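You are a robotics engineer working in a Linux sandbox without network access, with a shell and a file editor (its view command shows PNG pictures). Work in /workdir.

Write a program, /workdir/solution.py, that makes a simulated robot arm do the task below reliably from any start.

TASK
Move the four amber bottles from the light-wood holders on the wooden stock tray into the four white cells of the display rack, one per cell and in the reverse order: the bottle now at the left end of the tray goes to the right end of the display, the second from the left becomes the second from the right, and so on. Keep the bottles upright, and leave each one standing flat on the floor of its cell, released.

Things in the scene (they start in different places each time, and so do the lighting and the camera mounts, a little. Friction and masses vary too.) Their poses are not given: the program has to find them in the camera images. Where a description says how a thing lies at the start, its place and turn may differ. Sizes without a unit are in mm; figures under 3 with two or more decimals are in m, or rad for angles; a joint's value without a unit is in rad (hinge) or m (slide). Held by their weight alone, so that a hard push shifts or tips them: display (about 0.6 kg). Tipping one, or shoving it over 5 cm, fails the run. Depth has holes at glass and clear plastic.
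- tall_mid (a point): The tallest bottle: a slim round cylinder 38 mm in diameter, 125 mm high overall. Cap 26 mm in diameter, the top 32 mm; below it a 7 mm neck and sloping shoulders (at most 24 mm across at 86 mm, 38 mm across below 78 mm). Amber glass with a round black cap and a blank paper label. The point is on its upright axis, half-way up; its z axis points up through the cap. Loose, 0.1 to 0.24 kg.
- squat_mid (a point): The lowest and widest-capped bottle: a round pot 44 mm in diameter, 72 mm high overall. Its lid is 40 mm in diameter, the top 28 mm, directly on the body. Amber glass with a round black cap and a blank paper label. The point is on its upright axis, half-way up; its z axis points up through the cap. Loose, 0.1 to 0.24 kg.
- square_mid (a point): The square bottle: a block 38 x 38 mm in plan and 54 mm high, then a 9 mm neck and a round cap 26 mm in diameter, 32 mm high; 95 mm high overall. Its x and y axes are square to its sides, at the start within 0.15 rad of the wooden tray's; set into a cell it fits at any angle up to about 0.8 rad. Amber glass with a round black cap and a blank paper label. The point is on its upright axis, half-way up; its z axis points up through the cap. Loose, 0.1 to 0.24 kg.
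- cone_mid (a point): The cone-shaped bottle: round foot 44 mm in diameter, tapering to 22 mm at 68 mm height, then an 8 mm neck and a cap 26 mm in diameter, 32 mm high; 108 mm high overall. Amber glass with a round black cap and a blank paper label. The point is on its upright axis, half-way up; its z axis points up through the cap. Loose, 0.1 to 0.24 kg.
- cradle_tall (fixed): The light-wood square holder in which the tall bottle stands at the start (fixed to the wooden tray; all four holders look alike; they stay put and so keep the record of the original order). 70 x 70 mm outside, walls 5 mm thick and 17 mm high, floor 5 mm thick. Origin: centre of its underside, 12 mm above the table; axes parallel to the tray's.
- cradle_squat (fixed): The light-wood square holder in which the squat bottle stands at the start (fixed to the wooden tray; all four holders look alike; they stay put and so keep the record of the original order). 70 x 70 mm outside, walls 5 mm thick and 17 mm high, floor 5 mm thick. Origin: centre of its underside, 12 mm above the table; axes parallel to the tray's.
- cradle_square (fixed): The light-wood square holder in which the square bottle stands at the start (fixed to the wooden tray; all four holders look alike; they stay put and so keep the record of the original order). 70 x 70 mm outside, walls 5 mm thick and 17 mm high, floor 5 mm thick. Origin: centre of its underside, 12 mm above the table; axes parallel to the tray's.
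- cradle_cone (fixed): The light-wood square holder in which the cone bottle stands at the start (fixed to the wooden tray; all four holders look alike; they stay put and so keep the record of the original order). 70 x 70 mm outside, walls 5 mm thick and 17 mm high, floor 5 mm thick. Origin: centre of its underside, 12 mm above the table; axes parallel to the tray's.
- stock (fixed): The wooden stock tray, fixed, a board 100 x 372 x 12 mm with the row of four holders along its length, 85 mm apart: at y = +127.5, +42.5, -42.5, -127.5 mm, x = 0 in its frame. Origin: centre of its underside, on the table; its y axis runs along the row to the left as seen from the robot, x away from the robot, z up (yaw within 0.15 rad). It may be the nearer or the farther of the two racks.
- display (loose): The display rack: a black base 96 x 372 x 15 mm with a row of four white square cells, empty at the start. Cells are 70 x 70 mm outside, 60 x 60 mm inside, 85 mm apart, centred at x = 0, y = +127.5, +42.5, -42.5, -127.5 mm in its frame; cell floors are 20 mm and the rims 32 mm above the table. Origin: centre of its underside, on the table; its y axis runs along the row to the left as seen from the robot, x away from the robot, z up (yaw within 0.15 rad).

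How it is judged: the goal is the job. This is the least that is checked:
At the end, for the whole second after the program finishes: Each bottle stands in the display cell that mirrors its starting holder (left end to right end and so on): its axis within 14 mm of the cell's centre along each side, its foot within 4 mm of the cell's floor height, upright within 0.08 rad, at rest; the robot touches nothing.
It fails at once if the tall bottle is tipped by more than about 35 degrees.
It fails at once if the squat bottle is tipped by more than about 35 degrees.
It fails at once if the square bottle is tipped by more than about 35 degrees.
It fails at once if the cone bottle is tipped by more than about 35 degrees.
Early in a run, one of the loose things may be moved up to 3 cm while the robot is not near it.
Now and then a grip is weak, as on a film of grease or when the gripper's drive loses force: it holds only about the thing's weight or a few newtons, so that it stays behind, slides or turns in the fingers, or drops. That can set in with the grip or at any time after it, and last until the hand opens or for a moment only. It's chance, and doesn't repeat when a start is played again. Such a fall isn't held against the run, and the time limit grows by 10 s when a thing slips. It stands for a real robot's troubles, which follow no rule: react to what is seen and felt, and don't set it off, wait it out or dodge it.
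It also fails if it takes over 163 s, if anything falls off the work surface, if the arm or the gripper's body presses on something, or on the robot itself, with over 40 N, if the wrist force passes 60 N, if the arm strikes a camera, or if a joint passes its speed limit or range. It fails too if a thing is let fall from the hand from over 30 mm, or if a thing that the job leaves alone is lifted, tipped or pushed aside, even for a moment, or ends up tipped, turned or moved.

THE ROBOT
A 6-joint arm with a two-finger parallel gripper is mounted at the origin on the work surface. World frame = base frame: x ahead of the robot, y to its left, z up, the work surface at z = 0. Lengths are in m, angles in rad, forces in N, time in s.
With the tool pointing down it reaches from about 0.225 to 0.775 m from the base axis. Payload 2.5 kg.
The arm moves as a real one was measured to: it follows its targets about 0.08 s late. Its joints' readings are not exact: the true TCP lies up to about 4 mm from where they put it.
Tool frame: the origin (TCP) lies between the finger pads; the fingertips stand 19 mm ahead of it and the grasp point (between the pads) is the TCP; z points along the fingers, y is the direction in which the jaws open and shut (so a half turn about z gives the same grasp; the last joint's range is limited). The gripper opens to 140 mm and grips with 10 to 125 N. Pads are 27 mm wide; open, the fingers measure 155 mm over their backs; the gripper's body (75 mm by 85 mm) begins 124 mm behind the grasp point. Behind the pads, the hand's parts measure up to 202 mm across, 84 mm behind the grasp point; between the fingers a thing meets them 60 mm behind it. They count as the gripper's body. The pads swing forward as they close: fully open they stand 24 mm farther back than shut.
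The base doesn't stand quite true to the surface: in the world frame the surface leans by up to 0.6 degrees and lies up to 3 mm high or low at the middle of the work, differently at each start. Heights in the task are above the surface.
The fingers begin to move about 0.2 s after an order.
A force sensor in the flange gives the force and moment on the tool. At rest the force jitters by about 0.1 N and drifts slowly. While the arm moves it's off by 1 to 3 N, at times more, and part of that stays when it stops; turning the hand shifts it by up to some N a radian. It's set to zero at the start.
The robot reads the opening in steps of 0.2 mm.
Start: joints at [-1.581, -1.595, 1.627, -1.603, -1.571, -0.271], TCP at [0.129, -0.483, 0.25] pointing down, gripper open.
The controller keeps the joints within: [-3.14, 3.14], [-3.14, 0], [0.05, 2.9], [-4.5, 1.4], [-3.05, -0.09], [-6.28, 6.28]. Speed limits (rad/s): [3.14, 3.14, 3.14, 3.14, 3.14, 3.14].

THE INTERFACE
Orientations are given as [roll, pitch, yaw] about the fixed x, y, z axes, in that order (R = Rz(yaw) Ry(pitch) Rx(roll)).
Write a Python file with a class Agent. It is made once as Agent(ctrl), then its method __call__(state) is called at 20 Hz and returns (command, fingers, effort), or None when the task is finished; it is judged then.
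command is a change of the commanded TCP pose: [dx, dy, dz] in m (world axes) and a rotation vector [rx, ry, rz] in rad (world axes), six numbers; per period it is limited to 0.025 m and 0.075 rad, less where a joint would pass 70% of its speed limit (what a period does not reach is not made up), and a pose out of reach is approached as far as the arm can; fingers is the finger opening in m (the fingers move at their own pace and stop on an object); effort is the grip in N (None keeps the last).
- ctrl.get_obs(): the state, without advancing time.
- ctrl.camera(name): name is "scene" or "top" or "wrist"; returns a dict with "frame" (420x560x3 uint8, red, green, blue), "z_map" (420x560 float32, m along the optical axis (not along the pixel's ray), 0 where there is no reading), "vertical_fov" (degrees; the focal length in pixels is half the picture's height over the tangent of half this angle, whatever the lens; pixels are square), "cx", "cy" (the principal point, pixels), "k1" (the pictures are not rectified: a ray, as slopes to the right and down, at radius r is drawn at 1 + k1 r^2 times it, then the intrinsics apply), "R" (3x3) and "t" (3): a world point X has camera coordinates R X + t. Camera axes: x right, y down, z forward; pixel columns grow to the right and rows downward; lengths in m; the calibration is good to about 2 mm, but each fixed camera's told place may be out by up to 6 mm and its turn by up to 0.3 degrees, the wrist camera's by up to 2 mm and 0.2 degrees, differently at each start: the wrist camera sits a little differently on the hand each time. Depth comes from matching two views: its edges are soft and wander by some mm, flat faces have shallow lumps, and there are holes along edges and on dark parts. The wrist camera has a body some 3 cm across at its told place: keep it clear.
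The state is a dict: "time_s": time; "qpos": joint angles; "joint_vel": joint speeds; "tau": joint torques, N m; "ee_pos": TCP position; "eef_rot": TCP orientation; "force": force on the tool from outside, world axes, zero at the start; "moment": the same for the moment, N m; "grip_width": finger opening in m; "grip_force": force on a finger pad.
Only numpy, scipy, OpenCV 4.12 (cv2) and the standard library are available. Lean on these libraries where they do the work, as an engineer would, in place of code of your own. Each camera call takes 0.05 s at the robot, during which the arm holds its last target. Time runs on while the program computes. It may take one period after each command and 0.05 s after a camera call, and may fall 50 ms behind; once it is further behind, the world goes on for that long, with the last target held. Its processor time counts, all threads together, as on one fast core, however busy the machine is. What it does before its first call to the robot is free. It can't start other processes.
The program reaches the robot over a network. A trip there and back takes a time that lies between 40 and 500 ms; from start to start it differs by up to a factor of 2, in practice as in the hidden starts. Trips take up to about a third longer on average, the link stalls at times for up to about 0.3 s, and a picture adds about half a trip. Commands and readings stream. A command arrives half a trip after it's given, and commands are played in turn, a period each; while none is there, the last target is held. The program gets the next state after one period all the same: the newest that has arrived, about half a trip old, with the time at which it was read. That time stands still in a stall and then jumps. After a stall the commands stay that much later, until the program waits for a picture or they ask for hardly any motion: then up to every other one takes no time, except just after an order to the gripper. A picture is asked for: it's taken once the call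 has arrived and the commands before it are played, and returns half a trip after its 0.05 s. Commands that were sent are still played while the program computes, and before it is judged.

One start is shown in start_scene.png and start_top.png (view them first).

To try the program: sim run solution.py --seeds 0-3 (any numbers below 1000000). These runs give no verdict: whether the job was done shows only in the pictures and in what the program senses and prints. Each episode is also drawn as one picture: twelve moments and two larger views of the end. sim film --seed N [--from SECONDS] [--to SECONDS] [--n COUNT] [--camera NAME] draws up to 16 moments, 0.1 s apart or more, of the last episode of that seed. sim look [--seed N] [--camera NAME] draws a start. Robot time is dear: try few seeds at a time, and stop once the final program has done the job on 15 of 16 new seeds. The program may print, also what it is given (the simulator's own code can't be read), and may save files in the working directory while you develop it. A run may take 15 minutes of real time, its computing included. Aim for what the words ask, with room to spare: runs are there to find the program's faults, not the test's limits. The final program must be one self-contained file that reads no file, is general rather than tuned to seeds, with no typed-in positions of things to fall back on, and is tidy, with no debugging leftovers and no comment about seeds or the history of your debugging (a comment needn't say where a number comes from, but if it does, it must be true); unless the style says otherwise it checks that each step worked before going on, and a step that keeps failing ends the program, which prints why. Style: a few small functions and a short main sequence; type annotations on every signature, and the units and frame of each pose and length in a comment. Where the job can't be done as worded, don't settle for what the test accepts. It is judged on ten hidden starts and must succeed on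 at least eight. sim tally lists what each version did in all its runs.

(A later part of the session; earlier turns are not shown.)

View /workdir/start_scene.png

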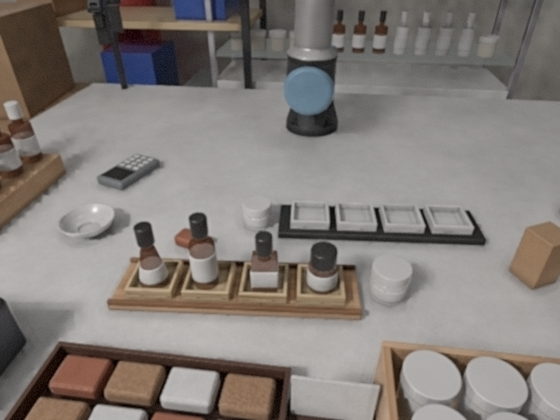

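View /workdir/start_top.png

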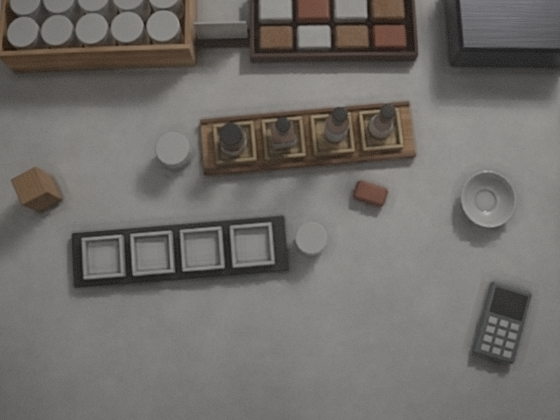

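View /workdir/pics/film_4_1.png

```bash
cd /workdir; cat > dev/sheet.py <<'E'
import pickle,glob,sys,cv2,numpy as np
f=sys.argv[1]; rec,log=pickle.load(open(f,'rb'))[:2]
idx=eval(sys.argv[2]); ims=[]
for i in idx:
    n,d,o=rec[i]; im=d['frame'][...,::-1].copy(); cv2.putText(im,f"{i} {n} {o['time_s']:.1f}",(5,20),0,.6,(0,255,255),2); ims.append(im)
while len(ims)%3: ims.append(ims[0]*0)
cv2.imwrite('dev/s.png',np.vstack([np.hstack(ims[i:i+3]) for i in range(0,len(ims),3)]))
E
python3 dev/sheet.py dev/r_*.pkl "[2,3,4,5,6,7,10,12,14,15,16,29]"
python3 -c "
import pickle,glob,numpy as np
np.set_printoptions(precision=4,suppress=True,linewidth=170)
rec,log=pickle.load(open(glob.glob('dev/r_*.pkl')[0],'rb'))
for tag,c,s in log:
    if 12<s['time_s']<17 or 28<s['time_s']<39.5: print(tag,round(s['time_s'],3),c[:3],(s['ee_pos']-c[:3])*1000,s['force'].round(1),s['grip_width'],round(s['grip_force'],1))
"
```

View /workdir/dev/s.png

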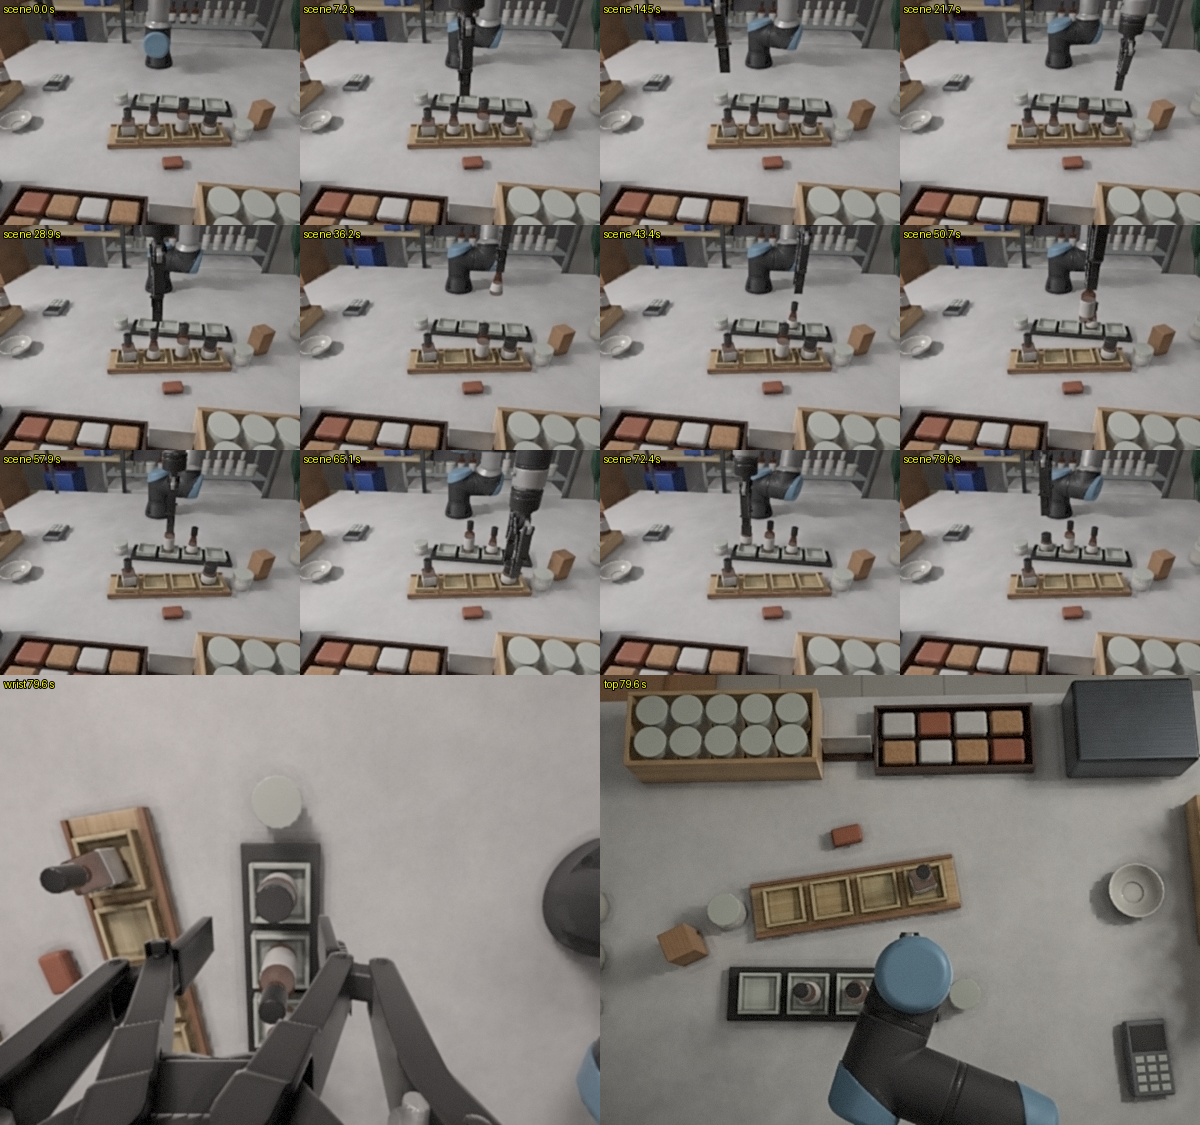

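```text
close 12.017 [ 0.5983 -0.0538  0.1   ] [ 0.038  -0.0566  0.1493] [-0.7 -0.5  2.3] 0.02461 22.3
close 12.067 [ 0.5983 -0.0538  0.1   ] [ 0.0433 -0.0583  0.1549] [-0.6 -0.9  2.2] 0.02461 22.3
close 12.117 [ 0.5983 -0.0538  0.1   ] [ 0.0372 -0.0564  0.1423] [-0.7 -0.6  2.3] 0.02461 22.3
close 12.167 [ 0.5983 -0.0538  0.1   ] [ 0.0342 -0.0554  0.1481] [-0.8 -0.6  2.2] 0.02461 22.3
close 12.217 [ 0.5983 -0.0538  0.1   ] [ 0.0335 -0.0552  0.1411] [-0.5 -0.5  2.2] 0.02461 22.3
lift 12.267 [ 0.5983 -0.0538  0.1   ] [ 0.0372 -0.0564  0.1423] [-0.6 -0.5  2. ] 0.02461 22.3
lift 12.508 [ 0.5983 -0.0538  0.1005] [ 0.0342 -0.0554 -0.3502] [-0.6 -0.6  2.2] 0.02461 22.3
lift 12.558 [ 0.5983 -0.0538  0.1019] [ 0.038  -0.0566 -1.7973] [-0.5 -0.5  2.1] 0.02461 22.3
lift 12.608 [ 0.5983 -0.0538  0.1042] [ 0.0018 -0.0448 -4.0712] [-0.6 -0.4  0.6] 0.02461 22.2
lift 12.658 [ 0.5983 -0.0538  0.1074] [-0.13    0.0186 -6.8923] [-0.5 -0.3 -1.4] 0.02461 21.8
lift 12.7 [ 0.5983 -0.0538  0.1113] [-0.1885  0.0581 -9.9049] [-0.8 -0.1 -0.7] 0.02461 20.4
lift 12.758 [ 0.5983 -0.0538  0.1158] [ -0.219    0.0754 -12.1406] [-1.3 -0.2 -1.1] 0.02461 19.1
lift 12.808 [ 0.5983 -0.0538  0.1209] [ -0.2052   0.0595 -14.3655] [-0.6  0.1 -2.2] 0.02461 17.9
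lift 12.858 [ 0.5983 -0.0538  0.1266] [ -0.1952   0.0521 -16.3462] [-0.5  0.  -2.1] 0.02461 16.4
lift 12.908 [ 0.5983 -0.0538  0.1327] [ -0.1681   0.0547 -18.09  ] [ 0.5 -0.3 -2. ] 0.02461 15.5
lift 12.95 [ 0.5983 -0.0538  0.1392] [ -0.1474   0.048  -20.4704] [-0.1  0.1 -1.1] 0.02392 20.8
lift 13.008 [ 0.5983 -0.0538  0.1461] [ -0.1393   0.0454 -20.9099] [-0.6 -1.6 -1. ] 0.02323 21.7
lift 13.058 [ 0.5983 -0.0538  0.1532] [  0.2263  -0.0613 -21.5315] [-0.4  0.2  0.7] 0.01173 0.0
lift 13.108 [ 0.5983 -0.0538  0.1604] [  0.0578  -0.0147 -22.5208] [-0.6  0.7 -0.1] 0.00046 0.0
lift 13.158 [ 0.5983 -0.0538  0.1678] [ -0.0003   0.0001 -23.2311] [-1.5 -0.1 -0.2] 0.0 0.0
lift 13.208 [ 0.5983 -0.0538  0.1752] [  0.0117  -0.0037 -23.6317] [-0.2  0.1  1.1] 0.0 0.0
lift 13.258 [ 0.5983 -0.0538  0.1825] [  0.0192  -0.0062 -23.7924] [ 0.3  0.8 -0.8] 0.0 0.0
lift 13.308 [ 0.5983 -0.0538  0.1898] [  0.0302  -0.0024 -23.7238] [ 0.3  0.6 -0.5] 0.0 0.0
lift 13.35 [ 0.5983 -0.0538  0.1968] [  0.0434  -0.0141 -24.6493] [ 0.3 -0.4 -0.3] 0.0 0.0
lift 13.408 [ 0.5983 -0.0538  0.2037] [  0.0505  -0.0164 -22.8886] [-0.8 -0.7 -0.7] 0.0 0.0
lift 13.458 [ 0.5983 -0.0538  0.2102] [  0.0563  -0.0109 -22.1314] [-0.4 -0.5  0.2] 0.0 0.0
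lift 13.508 [ 0.5983 -0.0538  0.2163] [  0.1313  -0.0353 -21.5069] [-0.6 -0.   0.5] 0.0 0.0
lift 13.558 [ 0.5983 -0.0538  0.222 ] [  0.0534  -0.0173 -20.8685] [-0.5 -0.6  0.1] 0.0 0.0
lift 13.608 [ 0.5983 -0.0538  0.2271] [  0.0426  -0.0138 -19.5619] [-0.4 -0.7 -0.4] 0.0 0.0
lift 13.658 [ 0.5983 -0.0538  0.2317] [  0.0695  -0.0152 -17.8415] [ 0.4 -0.2  0.3] 0.0 0.0
lift 13.708 [ 0.5983 -0.0538  0.2356] [  0.0837  -0.0313 -15.8667] [-0.7  0.1 -0.5] 0.0 0.0
lift 13.758 [ 0.5983 -0.0538  0.2387] [  0.0871  -0.0283 -13.655 ] [ 0.1 -0.   0. ] 0.0 0.0
lift 13.808 [ 0.5983 -0.0538  0.241 ] [  0.0913  -0.0297 -11.2029] [ 0.3 -0.8 -0.3] 0.0 0.0
lift 13.858 [ 0.5983 -0.0538  0.2425] [ 0.0949 -0.0234 -8.5124] [-0.4  0.3 -0.8] 0.0 0.0
lift 13.908 [ 0.5983 -0.0538  0.243 ] [ 0.0946 -0.0307 -5.5944] [-0.5 -0.4 -0.2] 0.0 0.0
lift 13.95 [ 0.5983 -0.0538  0.243 ] [ 0.1008 -0.0328 -3.3153] [-1.   0.1 -0.1] 0.0 0.0
lift 14.008 [ 0.5983 -0.0538  0.243 ] [ 0.1035 -0.0336 -1.1461] [-0.1 -0.4  0.2] 0.0 0.0
lift 14.058 [ 0.5983 -0.0538  0.243 ] [ 0.096  -0.0238 -0.2401] [-0.3 -0.   0.1] 0.0 0.0
lift 14.108 [ 0.5983 -0.0538  0.243 ] [ 0.067  -0.0218  0.0207] [-0.4 -0.2  0.2] 0.0 0.0
lift 14.158 [ 0.5983 -0.0538  0.243 ] [ 0.0535 -0.0174  0.0477] [-0.4  0.1  0.1] 0.0 0.0
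lift 14.208 [ 0.5983 -0.0538  0.243 ] [ 0.0147 -0.0047  0.0252] [-0.4  0.1  0. ] 0.0 0.0
carry 14.258 [ 0.5983 -0.0538  0.243 ] [ 0.0017 -0.0005  0.0063] [-0.4 -0.3 -0.1] 0.0 0.0
carry 14.5 [ 0.5981 -0.0535  0.243 ] [ 0.2082 -0.3142 -0.0019] [-0.4  0.2 -0.3] 0.0 0.0
carry 14.55 [ 0.5975 -0.0526  0.243 ] [ 0.8281 -1.2427  0.0063] [-0.4  0.  -0.2] 0.0 0.0
carry 14.6 [ 0.5965 -0.0511  0.243 ] [ 1.7879 -2.6245 -0.0142] [-0.2  0.  -0.3] 0.0 0.0
carry 14.642 [ 0.5951 -0.049   0.243 ] [ 3.0199 -4.504  -0.0137] [-0.3 -0.   0.2] 0.0 0.0
carry 14.692 [ 0.5933 -0.0464  0.243 ] [ 4.2891 -6.4644 -0.0399] [ 0.  -0.6 -0.2] 0.0 0.0
carry 14.75 [ 0.5913 -0.0432  0.243 ] [ 5.3394 -8.0822 -0.0734] [ 0.2 -0.9 -0.4] 0.0 0.0
carry 14.8 [ 0.5888 -0.0396  0.243 ] [ 6.446  -9.7565 -0.104 ] [ 0.1 -0.7 -0.2] 0.0 0.0
carry 14.85 [ 0.5861 -0.0355  0.243 ] [  7.5306 -11.3737  -0.0864] [-0.3 -0.1  0.6] 0.0 0.0
carry 14.9 [ 0.5831 -0.031   0.243 ] [  8.5555 -12.8927  -0.067 ] [-0.3 -0.6 -0.1] 0.0 0.0
carry 14.95 [ 0.5798 -0.026   0.243 ] [  9.5163 -14.3329  -0.0697] [-0.7 -1.1 -0.4] 0.0 0.0
carry 15.0 [ 0.5763 -0.0207  0.243 ] [ 10.4285 -15.6918  -0.0486] [ 0.4 -1.7  0.4] 0.0 0.0
carry 15.042 [ 0.5725 -0.015   0.243 ] [ 11.7932 -17.7372  -0.0508] [-0.4 -0.8 -0.3] 0.0 0.0
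carry 15.1 [ 0.5684 -0.0089  0.243 ] [ 12.0873 -18.1775  -0.0456] [-0.9 -2.1  0.7] 0.0 0.0
carry 15.15 [ 0.5642 -0.0026  0.243 ] [ 12.8421 -19.2962  -0.0322] [-0.7 -1.4 -0.4] 0.0 0.0
carry 15.2 [0.5598 0.0041 0.243 ] [ 13.54   -20.3377  -0.0335] [-0.4 -1.1 -1.4] 0.0 0.0
carry 15.25 [0.5552 0.011  0.243 ] [ 14.1882 -21.2994  -0.0303] [-0.4 -0.4 -0.9] 0.0 0.0
carry 15.3 [0.5504 0.0182 0.243 ] [ 14.7803 -22.1778  -0.0233] [-0.9  0.  -0.8] 0.0 0.0
carry 15.35 [0.5455 0.0256 0.243 ] [ 15.3283 -22.9861  -0.0151] [ 0.5 -1.3  0.2] 0.0 0.0
carry 15.4 [0.5404 0.0332 0.243 ] [ 15.815  -23.7038  -0.008 ] [ 0.1 -0.5  0.3] 0.0 0.0
carry 15.45 [0.5352 0.041  0.243 ] [ 16.2505 -24.3542  -0.0062] [-1.  -1.1  0.1] 0.0 0.0
carry 15.5 [0.53   0.0489 0.243 ] [ 16.6354 -24.9174   0.0072] [ 0.3 -0.7 -0.6] 0.0 0.0
carry 15.533 [0.5246 0.0569 0.243 ] [ 18.6458 -27.9481   0.0036] [-0.9  0.1 -0.2] 0.0 0.0
carry 15.533 [0.5192 0.0651 0.243 ] [ 24.0582 -36.0836   0.0036] [-0.9  0.1 -0.2] 0.0 0.0
carry 15.65 [0.5137 0.0733 0.243 ] [ 18.7109 -28.024    0.0635] [-2.8  2.4 -0.5] 0.0 0.0
carry 15.7 [0.5083 0.0815 0.243 ] [ 21.999  -32.8842   0.214 ] [-0.1 -3.  -0.5] 0.0 0.0
carry 15.75 [0.5027 0.0898 0.243 ] [ 24.2265 -36.3524   0.0196] [-0.1 -0.7 -1.2] 0.0 0.0
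carry 15.8 [0.4972 0.0981 0.243 ] [ 24.9403 -37.442   -0.0885] [-0.2 -1.  -1.2] 0.0 0.0
carry 15.85 [0.4917 0.1064 0.243 ] [ 25.1278 -37.7072  -0.0732] [-1.  -0.7  0.4] 0.0 0.0
carry 15.9 [0.4863 0.1146 0.243 ] [ 25.1338 -37.6826  -0.0311] [-0.7 -0.4 -1.6] 0.0 0.0
carry 15.95 [0.4809 0.1227 0.243 ] [ 25.0509 -37.5321  -0.009 ] [-0.4 -1.3  0.2] 0.0 0.0
carry 16.0 [0.4755 0.1307 0.243 ] [ 24.8838 -37.2786   0.0111] [-0.2 -1.8  0.5] 0.0 0.0
carry 16.05 [0.4703 0.1387 0.243 ] [ 24.6495 -36.9126   0.0199] [-1.1 -0.7 -0.8] 0.0 0.0
carry 16.1 [0.4651 0.1464 0.243 ] [ 24.3377 -36.4495   0.0225] [-1.6 -1.4 -0.5] 0.0 0.0
carry 16.15 [0.46  0.154 0.243] [ 23.9538 -35.8742   0.0242] [-1.2 -0.5 -0.4] 0.0 0.0
carry 16.2 [0.4551 0.1614 0.243 ] [ 23.4955 -35.1868   0.028 ] [-1.9 -0.1  0.2] 0.0 0.0
carry 16.242 [0.4503 0.1686 0.243 ] [ 23.842  -35.7006   0.0256] [-1.   1.  -0.3] 0.0 0.0
carry 16.3 [0.4457 0.1755 0.243 ] [ 22.3556 -33.4711   0.0302] [-0.9  0.5 -0. ] 0.0 0.0
carry 16.35 [0.4413 0.1822 0.243 ] [ 21.6734 -32.452    0.0344] [-1.7 -1.2 -0.2] 0.0 0.0
carry 16.4 [0.437  0.1886 0.243 ] [ 20.9119 -31.3172   0.0231] [-1.1 -0.2  0.1] 0.0 0.0
carry 16.45 [0.433  0.1946 0.243 ] [ 20.0832 -30.0704   0.0307] [-0.7  0.1 -0.5] 0.0 0.0
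carry 16.5 [0.4292 0.2003 0.243 ] [ 19.1775 -28.7134   0.0308] [-1.4 -0.7 -0.4] 0.0 0.0
carry 16.55 [0.4257 0.2057 0.243 ] [ 18.1935 -27.243    0.0277] [-1.4 -0.6 -0.5] 0.0 0.0
carry 16.6 [0.4224 0.2106 0.243 ] [ 17.1646 -25.6632   0.0644] [-1.3 -0.2 -0.3] 0.0 0.0
carry 16.65 [0.4194 0.2152 0.243 ] [ 16.02   -23.9718   0.0541] [-1.3 -0.6  0.1] 0.0 0.0
carry 16.7 [0.4166 0.2192 0.243 ] [ 14.7998 -22.164    0.0298] [-1.3 -0.5 -0.2] 0.0 0.0
carry 16.75 [0.4142 0.2229 0.243 ] [ 13.5178 -20.2497   0.0206] [-1.7 -0.   0.4] 0.0 0.0
carry 16.8 [0.4121 0.226  0.243 ] [ 12.16   -18.2255   0.0184] [-1.4 -0.5  0.1] 0.0 0.0
carry 16.85 [0.4104 0.2286 0.243 ] [ 10.7317 -16.0803   0.0306] [-0.7  0.1 -0.6] 0.0 0.0
carry 16.9 [0.409  0.2307 0.243 ] [  9.2249 -13.828    0.0227] [-0.6 -0.7 -0.4] 0.0 0.0
carry 16.95 [0.408  0.2322 0.243 ] [  7.6499 -11.4639   0.0215] [-1.8 -0.6  0.6] 0.0 0.0
hover 28.083 [0.6076 0.1016 0.19  ] [ 0.2231  0.9091 -0.001 ] [-0.5  0.4  0.3] 0.07498 0.0
hover 28.133 [0.607 0.099 0.19 ] [0.8781 3.483  0.0049] [-0.4  0.2  0.2] 0.07498 0.0
hover 28.183 [0.606 0.095 0.19 ] [ 1.8477  7.3409 -0.0006] [-0.3  0.6  0.2] 0.07498 0.0
hover 28.233 [0.6046 0.0899 0.19  ] [ 2.9227 11.6534 -0.0086] [ 0.2  0.6 -0.1] 0.07498 0.0
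hover 28.283 [0.6031 0.0837 0.19  ] [ 3.9032 15.6107 -0.0293] [0.2 0.2 0.2] 0.07498 0.0
hover 28.333 [0.6014 0.0769 0.19  ] [ 4.6983 18.8681 -0.0676] [ 0.5 -0.  -0.2] 0.07498 0.0
hover 28.35 [0.5995 0.0695 0.19  ] [ 6.1885 24.7026 -0.0603] [0.7 0.2 0. ] 0.07498 0.0
hover 28.433 [0.5976 0.062  0.19  ] [ 5.9131 23.4739 -0.0399] [-0.7 -0.1 -0.7] 0.07498 0.0
hover 28.475 [0.5957 0.0544 0.19  ] [ 6.6565 26.3485 -0.02  ] [ 0.4 -1.3  0.9] 0.07498 0.0
hover 28.533 [0.5938 0.0471 0.19  ] [ 6.8708 27.1631 -0.0006] [0.1 0.6 0.5] 0.07498 0.0
hover 28.575 [0.5921 0.0402 0.19  ] [ 7.1661 28.3502 -0.003 ] [-0.1 -0.2  0.5] 0.07498 0.0
hover 28.625 [0.5906 0.0341 0.19  ] [ 6.8649 27.1112 -0.0052] [-0.9 -0.5 -0.6] 0.07498 0.0
hover 28.683 [0.5892 0.0289 0.19  ] [ 5.991  23.6105  0.0032] [-0.6  0.5 -0.4] 0.07498 0.0
hover 28.733 [0.5882 0.0249 0.19  ] [ 5.1957 20.445   0.0058] [-0.9 -0.2  0.1] 0.07498 0.0
hover 28.775 [0.5876 0.0223 0.19  ] [ 4.4418 17.4548  0.0113] [ 0.1 -0.7  0.8] 0.07498 0.0
hover 28.833 [0.5874 0.0214 0.19  ] [ 2.9326 11.4615  0.0133] [-0.6  0.1 -0.3] 0.07498 0.0
hover 28.883 [0.5874 0.0214 0.19  ] [1.7066 6.6365 0.0105] [-0.1 -1.   0.6] 0.07498 0.0
hover 28.933 [0.5874 0.0214 0.19  ] [0.8519 3.0447 0.0815] [-0.7 -0.7 -0.1] 0.07498 0.0
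hover 28.983 [0.5874 0.0214 0.19  ] [0.2811 0.9381 0.0277] [-0.3 -0.6 -0.1] 0.07498 0.0
hover 29.033 [0.5874 0.0214 0.19  ] [0.0623 0.1138 0.0212] [ 0.  -0.   0.5] 0.07498 0.0
hover 29.083 [0.5874 0.0214 0.19  ] [ 0.0103 -0.0631  0.0287] [0.2 0.2 0.2] 0.07498 0.0
hover 29.133 [0.5874 0.0214 0.19  ] [-0.0035 -0.0634  0.0134] [0.  0.4 0.1] 0.07498 0.0
down 29.183 [0.5874 0.0214 0.19  ] [-0.0081 -0.0375  0.0076] [0.  0.7 0.2] 0.07498 0.0
down 29.433 [0.5874 0.0214 0.1891] [-0.009   0.0047  0.859 ] [ 0.3  0.7 -0.1] 0.07498 0.0
down 29.492 [0.5874 0.0214 0.1867] [-0.0049 -0.0031  3.3053] [ 0.2  0.4 -0.1] 0.07498 0.0
down 29.542 [0.5874 0.0214 0.1829] [ 0.0264 -0.0093  6.9904] [0.3 0.4 0.3] 0.07498 0.0
down 29.592 [0.5874 0.0214 0.178 ] [ 0.0989 -0.0165 11.1323] [0.6 0.1 0.6] 0.07498 0.0
down 29.642 [0.5874 0.0214 0.1721] [ 0.1326 -0.0231 14.8833] [ 0.1 -0.1  0.8] 0.07498 0.0
down 29.692 [0.5874 0.0214 0.1656] [ 0.1778 -0.0319 18.0219] [-0.3  0.1  0.2] 0.07498 0.0
down 29.742 [0.5874 0.0214 0.1587] [ 0.1734 -0.0271 20.3591] [-0.8 -0.1  0.5] 0.07498 0.0
down 29.783 [0.5874 0.0214 0.1515] [ 0.16   -0.0285 22.9506] [-1.3  0.2  0.4] 0.07498 0.0
down 29.842 [0.5874 0.0214 0.1443] [ 0.0539 -0.0147 23.2037] [ 0.1 -0.4  0.5] 0.07498 0.0
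down 29.883 [0.5874 0.0214 0.1373] [ 0.112  -0.019  25.0347] [-0.2 -0.1  0.4] 0.07498 0.0
down 29.942 [0.5874 0.0214 0.1308] [ 0.1164 -0.0129 23.5393] [-0.3  0.3  0.4] 0.07498 0.0
down 29.992 [0.5874 0.0214 0.125 ] [ 0.0711 -0.011  22.2151] [ 0.2  0.3 -0.2] 0.07498 0.0
down 30.033 [0.5874 0.0214 0.1201] [ 0.0331 -0.0036 21.2598] [-0.1 -0.1 -0.2] 0.07498 0.0
down 30.083 [0.5874 0.0214 0.1163] [-0.0137  0.0056 18.304 ] [-0.2 -0.3 -0.1] 0.07498 0.0
down 30.133 [0.5874 0.0214 0.1138] [-0.0504  0.0128 14.5577] [-0.   0.4 -1.1] 0.07498 0.0
down 30.192 [0.5874 0.0214 0.113 ] [-0.1049  0.0165  9.1783] [-1.   0.2 -1.1] 0.07498 0.0
down 30.233 [0.5874 0.0214 0.113 ] [-0.1416  0.0236  5.5683] [-0.4  0.3 -0.8] 0.07498 0.0
down 30.292 [0.5874 0.0214 0.113 ] [-0.1976  0.0276  1.9717] [-0.5 -0.4 -0.3] 0.07498 0.0
down 30.342 [0.5874 0.0214 0.113 ] [-0.161   0.0205  0.4647] [-0.6  0.  -0.7] 0.07498 0.0
down 30.392 [0.5874 0.0214 0.113 ] [-0.1459  0.0175 -0.0479] [-0.6  0.4 -0.1] 0.07498 0.0
down 30.442 [0.5874 0.0214 0.113 ] [-0.072   0.01   -0.0821] [-0.   0.3  0.3] 0.07498 0.0
down 30.492 [0.5874 0.0214 0.113 ] [-0.0254  0.0009 -0.0446] [-0.2  0.3 -0.3] 0.07498 0.0
close 30.542 [0.5874 0.0214 0.113 ] [-0.0121 -0.0017 -0.0204] [-0.1  0.3  0.3] 0.07498 0.0
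close 30.775 [0.5874 0.0214 0.113 ] [-0.003   0.0035  0.0026] [-0.4  0.5  0.1] 0.07498 0.0
close 30.825 [0.5874 0.0214 0.113 ] [-0.0027 -0.0036  0.0026] [-0.1  0.7 -0. ] 0.07498 0.0
close 30.875 [0.5874 0.0214 0.113 ] [-0.0027 -0.0036  0.0026] [-0.2  0.5  0.2] 0.07498 0.0
close 30.933 [0.5874 0.0214 0.113 ] [-0.0082 -0.0025 -0.003 ] [-0.1  0.5  0.3] 0.07498 0.0
close 30.983 [0.5874 0.0214 0.113 ] [-0.0066 -0.0028  0.0014] [-0.1  0.4  0.2] 0.07498 0.0
close 31.033 [0.5874 0.0214 0.113 ] [-0.0027 -0.0036  0.0026] [-0.2  0.4  0.1] 0.07406 0.0
close 31.083 [0.5874 0.0214 0.113 ] [-0.0027 -0.0036  0.0026] [-0.2  0.7 -0. ] 0.06302 0.0
close 31.133 [0.5874 0.0214 0.113 ] [-0.0027 -0.0036  0.0026] [-0.2  0.6  0.2] 0.0506 0.0
close 31.183 [0.5874 0.0214 0.113 ] [-0.0082 -0.0025 -0.003 ] [-0.1  0.5  0.1] 0.03818 0.0
close 31.233 [0.5874 0.0214 0.113 ] [-0.0301 -0.0101 -0.0014] [-5.  -1.   0.1] 0.02553 3.7
close 31.275 [0.5874 0.0214 0.113 ] [ 0.0373 -0.0114  0.0642] [-0.4 -0.3  1. ] 0.02415 30.2
close 31.325 [0.5874 0.0214 0.113 ] [ 0.0332 -0.0036  0.063 ] [-0.5  0.3  0.8] 0.02415 30.2
close 31.383 [0.5874 0.0214 0.113 ] [ 0.033  -0.0075  0.0698] [-0.2 -0.2  0.8] 0.02415 30.2
close 31.433 [0.5874 0.0214 0.113 ] [ 0.034  -0.0108  0.0698] [-0.4  0.1  0.8] 0.02415 30.2
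close 31.483 [0.5874 0.0214 0.113 ] [ 0.0278 -0.0135  0.0642] [-0.5  0.5  1. ] 0.02415 30.2
close 31.525 [0.5874 0.0214 0.113 ] [ 0.0286 -0.0097  0.0642] [-0.4  0.2  0.8] 0.02415 30.2
close 31.583 [0.5874 0.0214 0.113 ] [ 0.0273 -0.0134  0.0573] [-0.4  0.2  0.9] 0.02415 30.2
close 31.633 [0.5874 0.0214 0.113 ] [ 0.0318 -0.0103  0.0585] [-0.4  0.4  1.1] 0.02415 30.2
close 31.675 [0.5874 0.0214 0.113 ] [ 0.0333 -0.0146  0.0698] [-0.4  0.3  0.8] 0.02415 30.2
close 31.733 [0.5874 0.0214 0.113 ] [ 0.0286 -0.0097  0.0642] [-0.7  0.3  1. ] 0.02415 30.2
close 31.783 [0.5874 0.0214 0.113 ] [ 0.0324 -0.0074  0.063 ] [-0.4  0.5  1. ] 0.02415 30.2
close 31.833 [0.5874 0.0214 0.113 ] [ 0.027  -0.0064  0.0573] [-0.5  0.4  1. ] 0.02415 30.2
close 31.883 [0.5874 0.0214 0.113 ] [ 0.008  -0.0136  0.0582] [-2.9 -0.2  2.3] 0.02415 30.4
close 31.933 [0.5874 0.0214 0.113 ] [ 0.0048 -0.0209  0.0683] [-0.3  0.3  1.2] 0.02415 30.1
close 31.983 [0.5874 0.0214 0.113 ] [-0.0173 -0.0126  0.0466] [0.  0.4 0.9] 0.02484 18.6
close 32.033 [0.5874 0.0214 0.113 ] [-0.0185 -0.0124  0.0184] [-0.5  0.3  0.5] 0.025070000000000002 14.6
close 32.083 [0.5874 0.0214 0.113 ] [-0.0123 -0.0096  0.024 ] [-0.2  0.3  0.5] 0.025070000000000002 14.0
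close 32.125 [0.5874 0.0214 0.113 ] [-0.0191 -0.0123  0.0115] [-0.2  0.2  0.6] 0.025070000000000002 14.0
close 32.183 [0.5874 0.0214 0.113 ] [-0.0191 -0.0123  0.0115] [-0.3  0.4  0.6] 0.025070000000000002 14.0
lift 32.225 [0.5874 0.0214 0.113 ] [-0.0132 -0.0025  0.0171] [-0.4  0.3  0.6] 0.025070000000000002 14.0
lift 32.475 [0.5874 0.0214 0.1135] [-0.0137 -0.0133 -0.4813] [-0.3  0.2  0.7] 0.025070000000000002 14.0
lift 32.525 [0.5874 0.0214 0.1149] [ 0.0477 -0.0254 -1.8362] [-0.3  0.4  1.5] 0.02415 33.1
lift 32.575 [0.5874 0.0214 0.1172] [ 0.0085 -0.0137 -4.1079] [-0.2  0.3 -0.5] 0.02415 32.9
lift 32.625 [0.5874 0.0214 0.1204] [-0.1666  0.0246 -6.9582] [-0.6  0.3 -2.6] 0.02415 32.8
lift 32.675 [0.5874 0.0214 0.1242] [-0.2593  0.0428 -9.7285] [-0.6  0.1 -2.7] 0.02415 32.8
lift 32.725 [0.5874 0.0214 0.1288] [ -0.2693   0.0417 -12.2022] [-0.6 -0.2 -2.2] 0.02415 32.8
lift 32.775 [0.5874 0.0214 0.1339] [ -0.2585   0.0466 -14.4296] [-1.3  0.5 -2.8] 0.02415 32.8
lift 32.817 [0.5874 0.0214 0.1396] [ -0.2523   0.0384 -17.085 ] [-0.2  0.6 -3.3] 0.02415 32.8
lift 32.875 [0.5874 0.0214 0.1457] [ -0.2341   0.0418 -18.1683] [-0.8 -0.1 -1.5] 0.02415 32.8
lift 32.925 [0.5874 0.0214 0.1522] [ -0.2134   0.0337 -19.6842] [-0.3  0.1 -2.1] 0.02415 32.8
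lift 32.975 [0.5874 0.0214 0.1591] [ -0.1924   0.0336 -20.9698] [-1.3  0.1 -1.7] 0.02415 32.8
lift 33.017 [0.5874 0.0214 0.1662] [ -0.1725   0.0297 -23.0552] [-1.5  0.  -1.8] 0.02415 32.8
lift 33.075 [0.5874 0.0214 0.1734] [ -0.1514   0.0326 -22.8623] [-1.4 -0.8 -2.6] 0.02415 32.8
lift 33.125 [0.5874 0.0214 0.1808] [ -0.1365   0.0227 -23.4726] [-1.3 -0.2 -2.7] 0.02415 32.8
lift 33.167 [0.5874 0.0214 0.1882] [ -0.1223   0.0199 -25.034 ] [-1.2  0.7 -1.9] 0.02415 32.8
lift 33.225 [0.5874 0.0214 0.1955] [ -0.0288   0.0085 -24.4016] [-0.3 -0.5 -1.1] 0.02415 32.8
lift 33.275 [0.5874 0.0214 0.2028] [ -0.1149   0.0254 -24.9549] [-0.1 -0.6 -1.9] 0.02415 32.8
lift 33.325 [0.5874 0.0214 0.2098] [ -0.1181   0.019  -24.8527] [-0.4 -0.8 -1.1] 0.02415 32.8
lift 33.375 [0.5874 0.0214 0.2167] [ -0.0851   0.0156 -24.338 ] [-1.  -0.8 -3.1] 0.02415 32.8
lift 33.425 [0.5874 0.0214 0.2232] [ -0.0561   0.0139 -23.5413] [-1.1  0.7 -2.3] 0.02415 32.8
lift 33.475 [0.5874 0.0214 0.2293] [ -0.0444   0.0116 -22.518 ] [-0.6  0.1 -2.8] 0.02415 32.8
lift 33.525 [0.5874 0.0214 0.235 ] [ -0.0383   0.0064 -21.2667] [-2.   0.6 -1.9] 0.02415 32.8
lift 33.575 [0.5874 0.0214 0.2401] [ -0.0287   0.0085 -19.7748] [-1.   0.1 -2.1] 0.02415 32.8
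lift 33.617 [0.5874 0.0214 0.2447] [ -0.026    0.008  -19.0544] [-0.4  0.1 -1.8] 0.02415 32.8
lift 33.667 [0.5874 0.0214 0.2486] [ -0.0216   0.0071 -17.0093] [-0.4  0.6 -2. ] 0.02415 32.8
lift 33.725 [0.5874 0.0214 0.2517] [ -0.0183   0.0065 -13.856 ] [-0.7  0.1 -1.8] 0.02415 32.8
lift 33.775 [0.5874 0.0214 0.254 ] [ -0.0098   0.0048 -11.4088] [ 0.2  0.3 -2.3] 0.02415 32.8
lift 33.825 [0.5874 0.0214 0.2555] [-0.0064 -0.0029 -8.7183] [ 0.1  0.2 -1.7] 0.02415 32.8
lift 33.875 [0.5874 0.0214 0.256 ] [ 0.0006  0.0028 -5.7954] [-0.8 -0.4 -1.3] 0.02415 32.8
lift 33.925 [0.5874 0.0214 0.256 ] [-0.001   0.0031 -3.15  ] [-1.1 -0.2 -1.5] 0.02415 32.8
lift 33.975 [0.5874 0.0214 0.256 ] [ 0.0109 -0.0102 -1.3536] [ 0.1 -1.1 -2.1] 0.02415 32.8
lift 34.025 [0.5874 0.0214 0.256 ] [ 0.0008  0.0027 -0.4494] [-0.1 -1.  -2.2] 0.02415 32.8
lift 34.075 [0.5874 0.0214 0.256 ] [-0.0305  0.0089 -0.1844] [-0.1 -0.9 -2. ] 0.02415 32.8
lift 34.125 [0.5874 0.0214 0.256 ] [-0.0534  0.0024 -0.1638] [ 0.  -0.7 -2.5] 0.02415 32.8
lift 34.175 [0.5874 0.0214 0.256 ] [-0.0827  0.0121 -0.1927] [-0.2 -0.6 -2.5] 0.02415 32.8
carry 34.225 [0.5874 0.0214 0.256 ] [-0.0931  0.0142 -0.2031] [-0.1 -0.5 -2.4] 0.02415 32.8
carry 34.467 [0.5869 0.0218 0.256 ] [ 0.3634 -0.3117 -0.2124] [-0.2 -0.7 -2.2] 0.02415 32.8
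carry 34.517 [0.5855 0.0227 0.256 ] [ 1.7215 -1.2564 -0.2112] [-0.1 -0.4 -2.2] 0.02415 32.8
carry 34.567 [0.5834 0.0242 0.256 ] [ 3.8339 -2.6832 -0.2203] [-0.  -0.5 -2.1] 0.02415 32.8
carry 34.617 [0.5804 0.0263 0.256 ] [ 6.4303 -4.5084 -0.2317] [ 0.2 -0.6 -1.7] 0.02415 32.8
carry 34.667 [0.5767 0.0289 0.256 ] [ 9.0782 -6.414  -0.3177] [-0.2 -1.1 -2.4] 0.02415 32.8
carry 34.717 [0.5723 0.0319 0.256 ] [11.6068 -8.1962 -0.3332] [ 0.1 -1.2 -2.7] 0.02415 32.8
carry 34.767 [0.5674 0.0354 0.256 ] [13.9529 -9.8332 -0.3231] [-0.1 -1.7 -2.4] 0.02415 32.8
carry 34.817 [0.5618 0.0392 0.256 ] [ 16.0975 -11.3188  -0.3175] [ 0.4 -1.  -2.2] 0.02415 32.8
carry 34.867 [0.5558 0.0434 0.256 ] [ 18.0488 -12.6761  -0.3065] [ 0.3 -1.1 -3.1] 0.02415 32.8
carry 34.917 [0.5493 0.0479 0.256 ] [ 19.8068 -13.889   -0.2912] [ 0.  -1.3 -1.8] 0.02415 32.8
carry 34.967 [0.5425 0.0527 0.256 ] [ 21.3799 -14.9752  -0.2699] [-0.2 -1.3 -1.3] 0.02415 32.8
carry 35.017 [0.5353 0.0577 0.256 ] [ 22.7594 -15.9255  -0.2593] [-0.8 -2.  -1.9] 0.02415 32.8
carry 35.067 [0.5278 0.0629 0.256 ] [ 23.9492 -16.7453  -0.24  ] [ 0.3 -0.8 -2.2] 0.02415 32.8
carry 35.117 [0.5201 0.0683 0.256 ] [ 24.9494 -17.4334  -0.2251] [ 0.2 -1.3 -1.4] 0.02415 32.8
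carry 35.167 [0.5122 0.0738 0.256 ] [ 25.7674 -17.9932  -0.206 ] [-0.4 -1.7 -1.7] 0.02415 32.8
carry 35.217 [0.5042 0.0794 0.256 ] [ 26.3861 -18.4226  -0.1939] [-0.8 -1.6 -2. ] 0.02415 32.8
carry 35.267 [0.4962 0.085  0.256 ] [ 26.8209 -18.7066  -0.1741] [-0.7 -0.8 -2.9] 0.02415 32.8
carry 35.317 [0.4882 0.0906 0.256 ] [ 27.0688 -18.8743  -0.165 ] [ 1.1 -1.2 -2.5] 0.02415 32.8
carry 35.367 [0.4802 0.0961 0.256 ] [ 27.1192 -18.9104  -0.158 ] [-0.9  0.3 -2.9] 0.02415 32.8
carry 35.417 [0.4723 0.1016 0.256 ] [ 26.9872 -18.8099  -0.1479] [ 0.5  1.1 -1.5] 0.02415 32.8
carry 35.467 [0.4646 0.107  0.256 ] [ 26.6631 -18.5795  -0.1388] [-0.5  0.1 -0.8] 0.02415 32.8
carry 35.517 [0.4572 0.1122 0.256 ] [ 26.1268 -18.2191  -0.1313] [ 0.4 -1.5 -1.5] 0.02415 32.8
carry 35.567 [0.45   0.1172 0.256 ] [ 25.4509 -17.7318  -0.1205] [-1.4 -0.9 -2.1] 0.02415 32.8
carry 35.617 [0.4431 0.122  0.256 ] [ 24.5587 -17.1113  -0.1154] [-0.6 -1.  -1.7] 0.02415 32.8
carry 35.667 [0.4366 0.1265 0.256 ] [ 23.4796 -16.356   -0.1072] [-0.  -0.  -1.5] 0.02415 32.8
carry 35.717 [0.4306 0.1307 0.256 ] [ 22.2114 -15.4729  -0.1052] [-1.4 -0.6 -0.9] 0.02415 32.8
carry 35.758 [0.4251 0.1345 0.256 ] [ 21.8934 -15.2546  -0.0975] [-0.8 -0.5 -1.9] 0.02415 32.8
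carry 35.817 [0.4201 0.138  0.256 ] [ 19.1073 -13.3164  -0.0949] [-0.6 -0.5 -2.2] 0.02415 32.8
carry 35.867 [0.4157 0.1411 0.256 ] [ 17.2653 -12.0399  -0.0971] [-1.4  0.1 -2.1] 0.02415 32.8
carry 35.917 [0.412  0.1436 0.256 ] [ 15.2388 -10.6342  -0.0923] [-1.8 -0.5 -0.8] 0.02415 32.8
carry 35.967 [0.4091 0.1457 0.256 ] [13.0254 -9.0923 -0.0857] [-1.9  0.  -1.2] 0.02415 32.8
carry 36.017 [0.4069 0.1472 0.256 ] [10.6145 -7.4244 -0.0907] [-1.7 -0.8 -2.4] 0.02415 32.8
carry 36.067 [0.4055 0.1482 0.256 ] [ 8.0223 -5.6275 -0.0889] [-1.4  0.1 -2.3] 0.02415 32.8
carry 36.117 [0.4051 0.1485 0.256 ] [ 5.2432 -3.6854 -0.0832] [-2.5 -0.7 -2.5] 0.02415 32.8
carry 36.167 [0.4051 0.1485 0.2551] [ 2.7929 -1.955   0.8447] [-2.1  0.  -2.6] 0.02415 32.8
carry 36.217 [0.4051 0.1485 0.2526] [ 1.0867 -0.7854  3.281 ] [-2.   0.1 -2.3] 0.02415 32.8
carry 36.267 [0.4051 0.1485 0.2487] [ 0.2677 -0.1913  7.0879] [-2.  -0.  -1.4] 0.02415 32.8
carry 36.317 [0.4051 0.1485 0.2436] [ 0.0338 -0.0054 11.5356] [-1.4 -0.6 -1.3] 0.02415 32.8
carry 36.367 [0.4051 0.1485 0.2375] [ 0.0216  0.0297 15.7748] [-1.3 -1.2 -0.7] 0.02415 32.8
carry 36.417 [0.4051 0.1485 0.2305] [ 0.0625  0.0223 19.5163] [-0.6 -1.8 -1.3] 0.02415 32.8
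carry 36.467 [0.4051 0.1485 0.2228] [ 0.0719  0.0128 22.5876] [-1.7 -1.3 -0.7] 0.02415 32.8
carry 36.517 [0.4051 0.1485 0.2146] [ 0.0661  0.0077 25.0098] [-1.1 -1.1 -2. ] 0.02415 32.8
carry 36.558 [0.4051 0.1485 0.2062] [ 0.0593  0.0074 27.9592] [-1.1 -0.2 -1.9] 0.02415 32.8
carry 36.617 [0.4051 0.1485 0.1977] [ 0.0453  0.002  27.9284] [-1.9 -0.6 -1.7] 0.02415 32.8
carry 36.667 [0.4051 0.1485 0.1893] [ 0.0264  0.0062 28.4237] [-1.2 -0.8 -0.5] 0.02415 32.8
carry 36.717 [0.4051 0.1485 0.1811] [ 0.0082  0.0007 28.2696] [-1.  -0.5 -1.5] 0.02415 32.8
carry 36.767 [0.4051 0.1485 0.1735] [-0.0146 -0.0001 27.4542] [ 0. -0. -2.] 0.02415 32.8
carry 36.817 [0.4051 0.1485 0.1665] [-0.0454 -0.0012 26.045 ] [-2.1 -0.8 -3. ] 0.02415 32.8
carry 36.867 [0.4051 0.1485 0.1603] [-0.084   0.0023 23.9787] [-1.1 -0.9 -2.1] 0.02415 32.8
carry 36.917 [0.4051 0.1485 0.1552] [-0.1161 -0.0076 21.2683] [-1.7 -1.3 -2.2] 0.02415 32.8
carry 36.967 [0.4051 0.1485 0.1513] [-0.1576 -0.0052 17.9104] [-1.9  0.2 -1.4] 0.02415 32.8
carry 37.017 [0.4051 0.1485 0.1488] [-0.2056 -0.0069 13.9117] [-0.9 -1.  -1.9] 0.02415 32.8
carry 37.067 [0.4051 0.1485 0.148 ] [-0.2452 -0.0133  9.2729] [-1.5 -0.5 -2.5] 0.02415 32.8
carry 37.117 [0.4051 0.1485 0.148 ] [-0.2956 -0.0151  4.9137] [-1.1 -0.5 -3.7] 0.02415 32.8
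carry 37.167 [0.4051 0.1485 0.148 ] [-0.3331 -0.0164  1.9509] [-1.  -0.1 -3. ] 0.02415 32.8
carry 37.217 [0.4051 0.1485 0.148 ] [-0.2936 -0.015   0.4093] [-0.9 -0.9 -3. ] 0.02415 32.8
carry 37.267 [0.4051 0.1485 0.148 ] [-0.2747 -0.0143 -0.1221] [-1.5 -0.4 -2.3] 0.02415 32.8
carry 37.317 [0.4051 0.1485 0.148 ] [-0.2051 -0.0069 -0.2026] [-1.2 -0.4 -2.1] 0.02415 32.8
carry 37.367 [0.4051 0.1485 0.148 ] [-0.1552 -0.0051 -0.1768] [-1.  -0.2 -2. ] 0.02415 32.8
lower 37.417 [0.4051 0.1485 0.148 ] [-0.1445 -0.0048 -0.1679] [-1.  -0.4 -2.1] 0.02415 32.8
lower 38.0 [0.4051 0.1485 0.1471] [-0.1362 -0.0084  0.6992] [-0.8 -0.4 -2.1] 0.02415 32.8
lower 38.05 [0.4051 0.1485 0.1448] [-0.1361 -0.0045  2.9951] [-0.6 -0.4 -2. ] 0.02415 32.8
lower 38.1 [0.4051 0.1485 0.1415] [-0.0991 -0.0031  6.1858] [-1.  -0.6 -1.8] 0.02415 32.8
lower 38.15 [0.4051 0.1485 0.1376] [-0.0176  0.0047  9.3448] [-1.   0.  -1.2] 0.02415 32.8
lower 38.2 [0.4051 0.1485 0.1334] [-0.0108  0.0049 11.5186] [-0.3 -0.4 -1.8] 0.02415 32.8
lower 38.25 [0.4051 0.1485 0.1295] [ 0.0214  0.0061 12.4968] [ 0.1 -0.6 -1.7] 0.02415 32.8
lower 38.3 [0.4051 0.1485 0.1262] [-0.0148 -0.0001 12.0916] [-1.  -1.2 -1.7] 0.02415 32.8
lower 38.342 [0.4051 0.1485 0.1239] [-0.0638  0.003  11.0553] [-1.  -1.2 -1.7] 0.02415 32.8
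lower 38.4 [0.4051 0.1485 0.123 ] [-0.1445 -0.0048  7.3327] [-1.3 -1.1 -2.4] 0.02415 32.8
lower 38.442 [0.4051 0.1485 0.123 ] [-0.2036 -0.0069  4.455 ] [-1.5  0.4 -2.3] 0.02415 32.8
lower 38.5 [0.4051 0.1485 0.123 ] [-0.2844 -0.0186  1.526 ] [-1.  -0.4 -2.5] 0.02415 32.8
lower 38.55 [0.4051 0.1485 0.123 ] [-0.2802 -0.0145  0.2677] [-0.9  0.1 -2.9] 0.02415 32.8
lower 38.6 [0.4051 0.1485 0.123 ] [-0.2646 -0.0139 -0.1422] [-1.3 -0.  -2. ] 0.02415 32.8
lower 38.65 [0.4051 0.1485 0.123 ] [-0.2026 -0.0068 -0.1934] [-1.  -0.1 -1.8] 0.02415 32.8
lower 38.7 [0.4051 0.1485 0.123 ] [-0.1643 -0.0055 -0.176 ] [-1.2 -0.2 -1.5] 0.02415 32.8
touch 38.75 [0.4051 0.1485 0.123 ] [-0.1517 -0.005  -0.1626] [-0.8 -0.2 -1.7] 0.02415 32.8
touch 38.8 [0.4051 0.1485 0.1228] [-0.1434 -0.0047  0.0948] [-0.9 -0.3 -1.5] 0.02415 32.8
touch 38.842 [0.4051 0.1485 0.1225] [-0.1416 -0.0096  0.3448] [-1.2 -0.3 -1.6] 0.02415 32.8
touch 38.9 [0.4051 0.1485 0.1223] [-0.1387 -0.0046  0.5758] [-1.2 -0.2 -1.9] 0.02415 32.8
touch 38.95 [0.4051 0.1485 0.122 ] [-0.1193 -0.0039  0.6894] [-1.1 -0.1 -1.6] 0.02415 32.8
touch 39.0 [0.4051 0.1485 0.1218] [-0.1263 -0.0041  0.7069] [-1.  -0.1 -1.5] 0.02415 32.8
touch 39.05 [0.4051 0.1485 0.1215] [-0.1405 -0.0046  0.7019] [-1.1 -0.3 -2. ] 0.02415 32.8
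touch 39.1 [0.4051 0.1485 0.1213] [-0.1382 -0.0045  0.7012] [-1.   0.1 -1.1] 0.02415 32.8
touch 39.15 [0.4051 0.1485 0.121 ] [-0.1394 -0.0046  0.7043] [-1.1 -0.  -1.4] 0.02415 32.8
touch 39.2 [0.4051 0.1485 0.1208] [-0.1469 -0.0048  0.6969] [-1.5 -0.1 -1.5] 0.02415 32.8
touch 39.25 [0.4051 0.1485 0.1205] [-0.1451 -0.0048  0.6963] [-1.   0.  -1.6] 0.02415 32.8
touch 39.3 [0.4051 0.1485 0.1203] [-0.143  -0.0047  0.7007] [-1.3 -0.1 -1.4] 0.02415 32.8
touch 39.35 [0.4051 0.1485 0.12  ] [-0.1416 -0.0047  0.7003] [-1.2 -0.  -1.7] 0.02415 32.8
touch 39.4 [0.4051 0.1485 0.1198] [-0.1404 -0.0046  0.6998] [-1.4 -0.1 -1.6] 0.02415 32.8
touch 39.45 [0.4051 0.1485 0.1195] [-0.1406  0.0003  0.7044] [-1.7 -0.  -1.7] 0.02415 32.8
```

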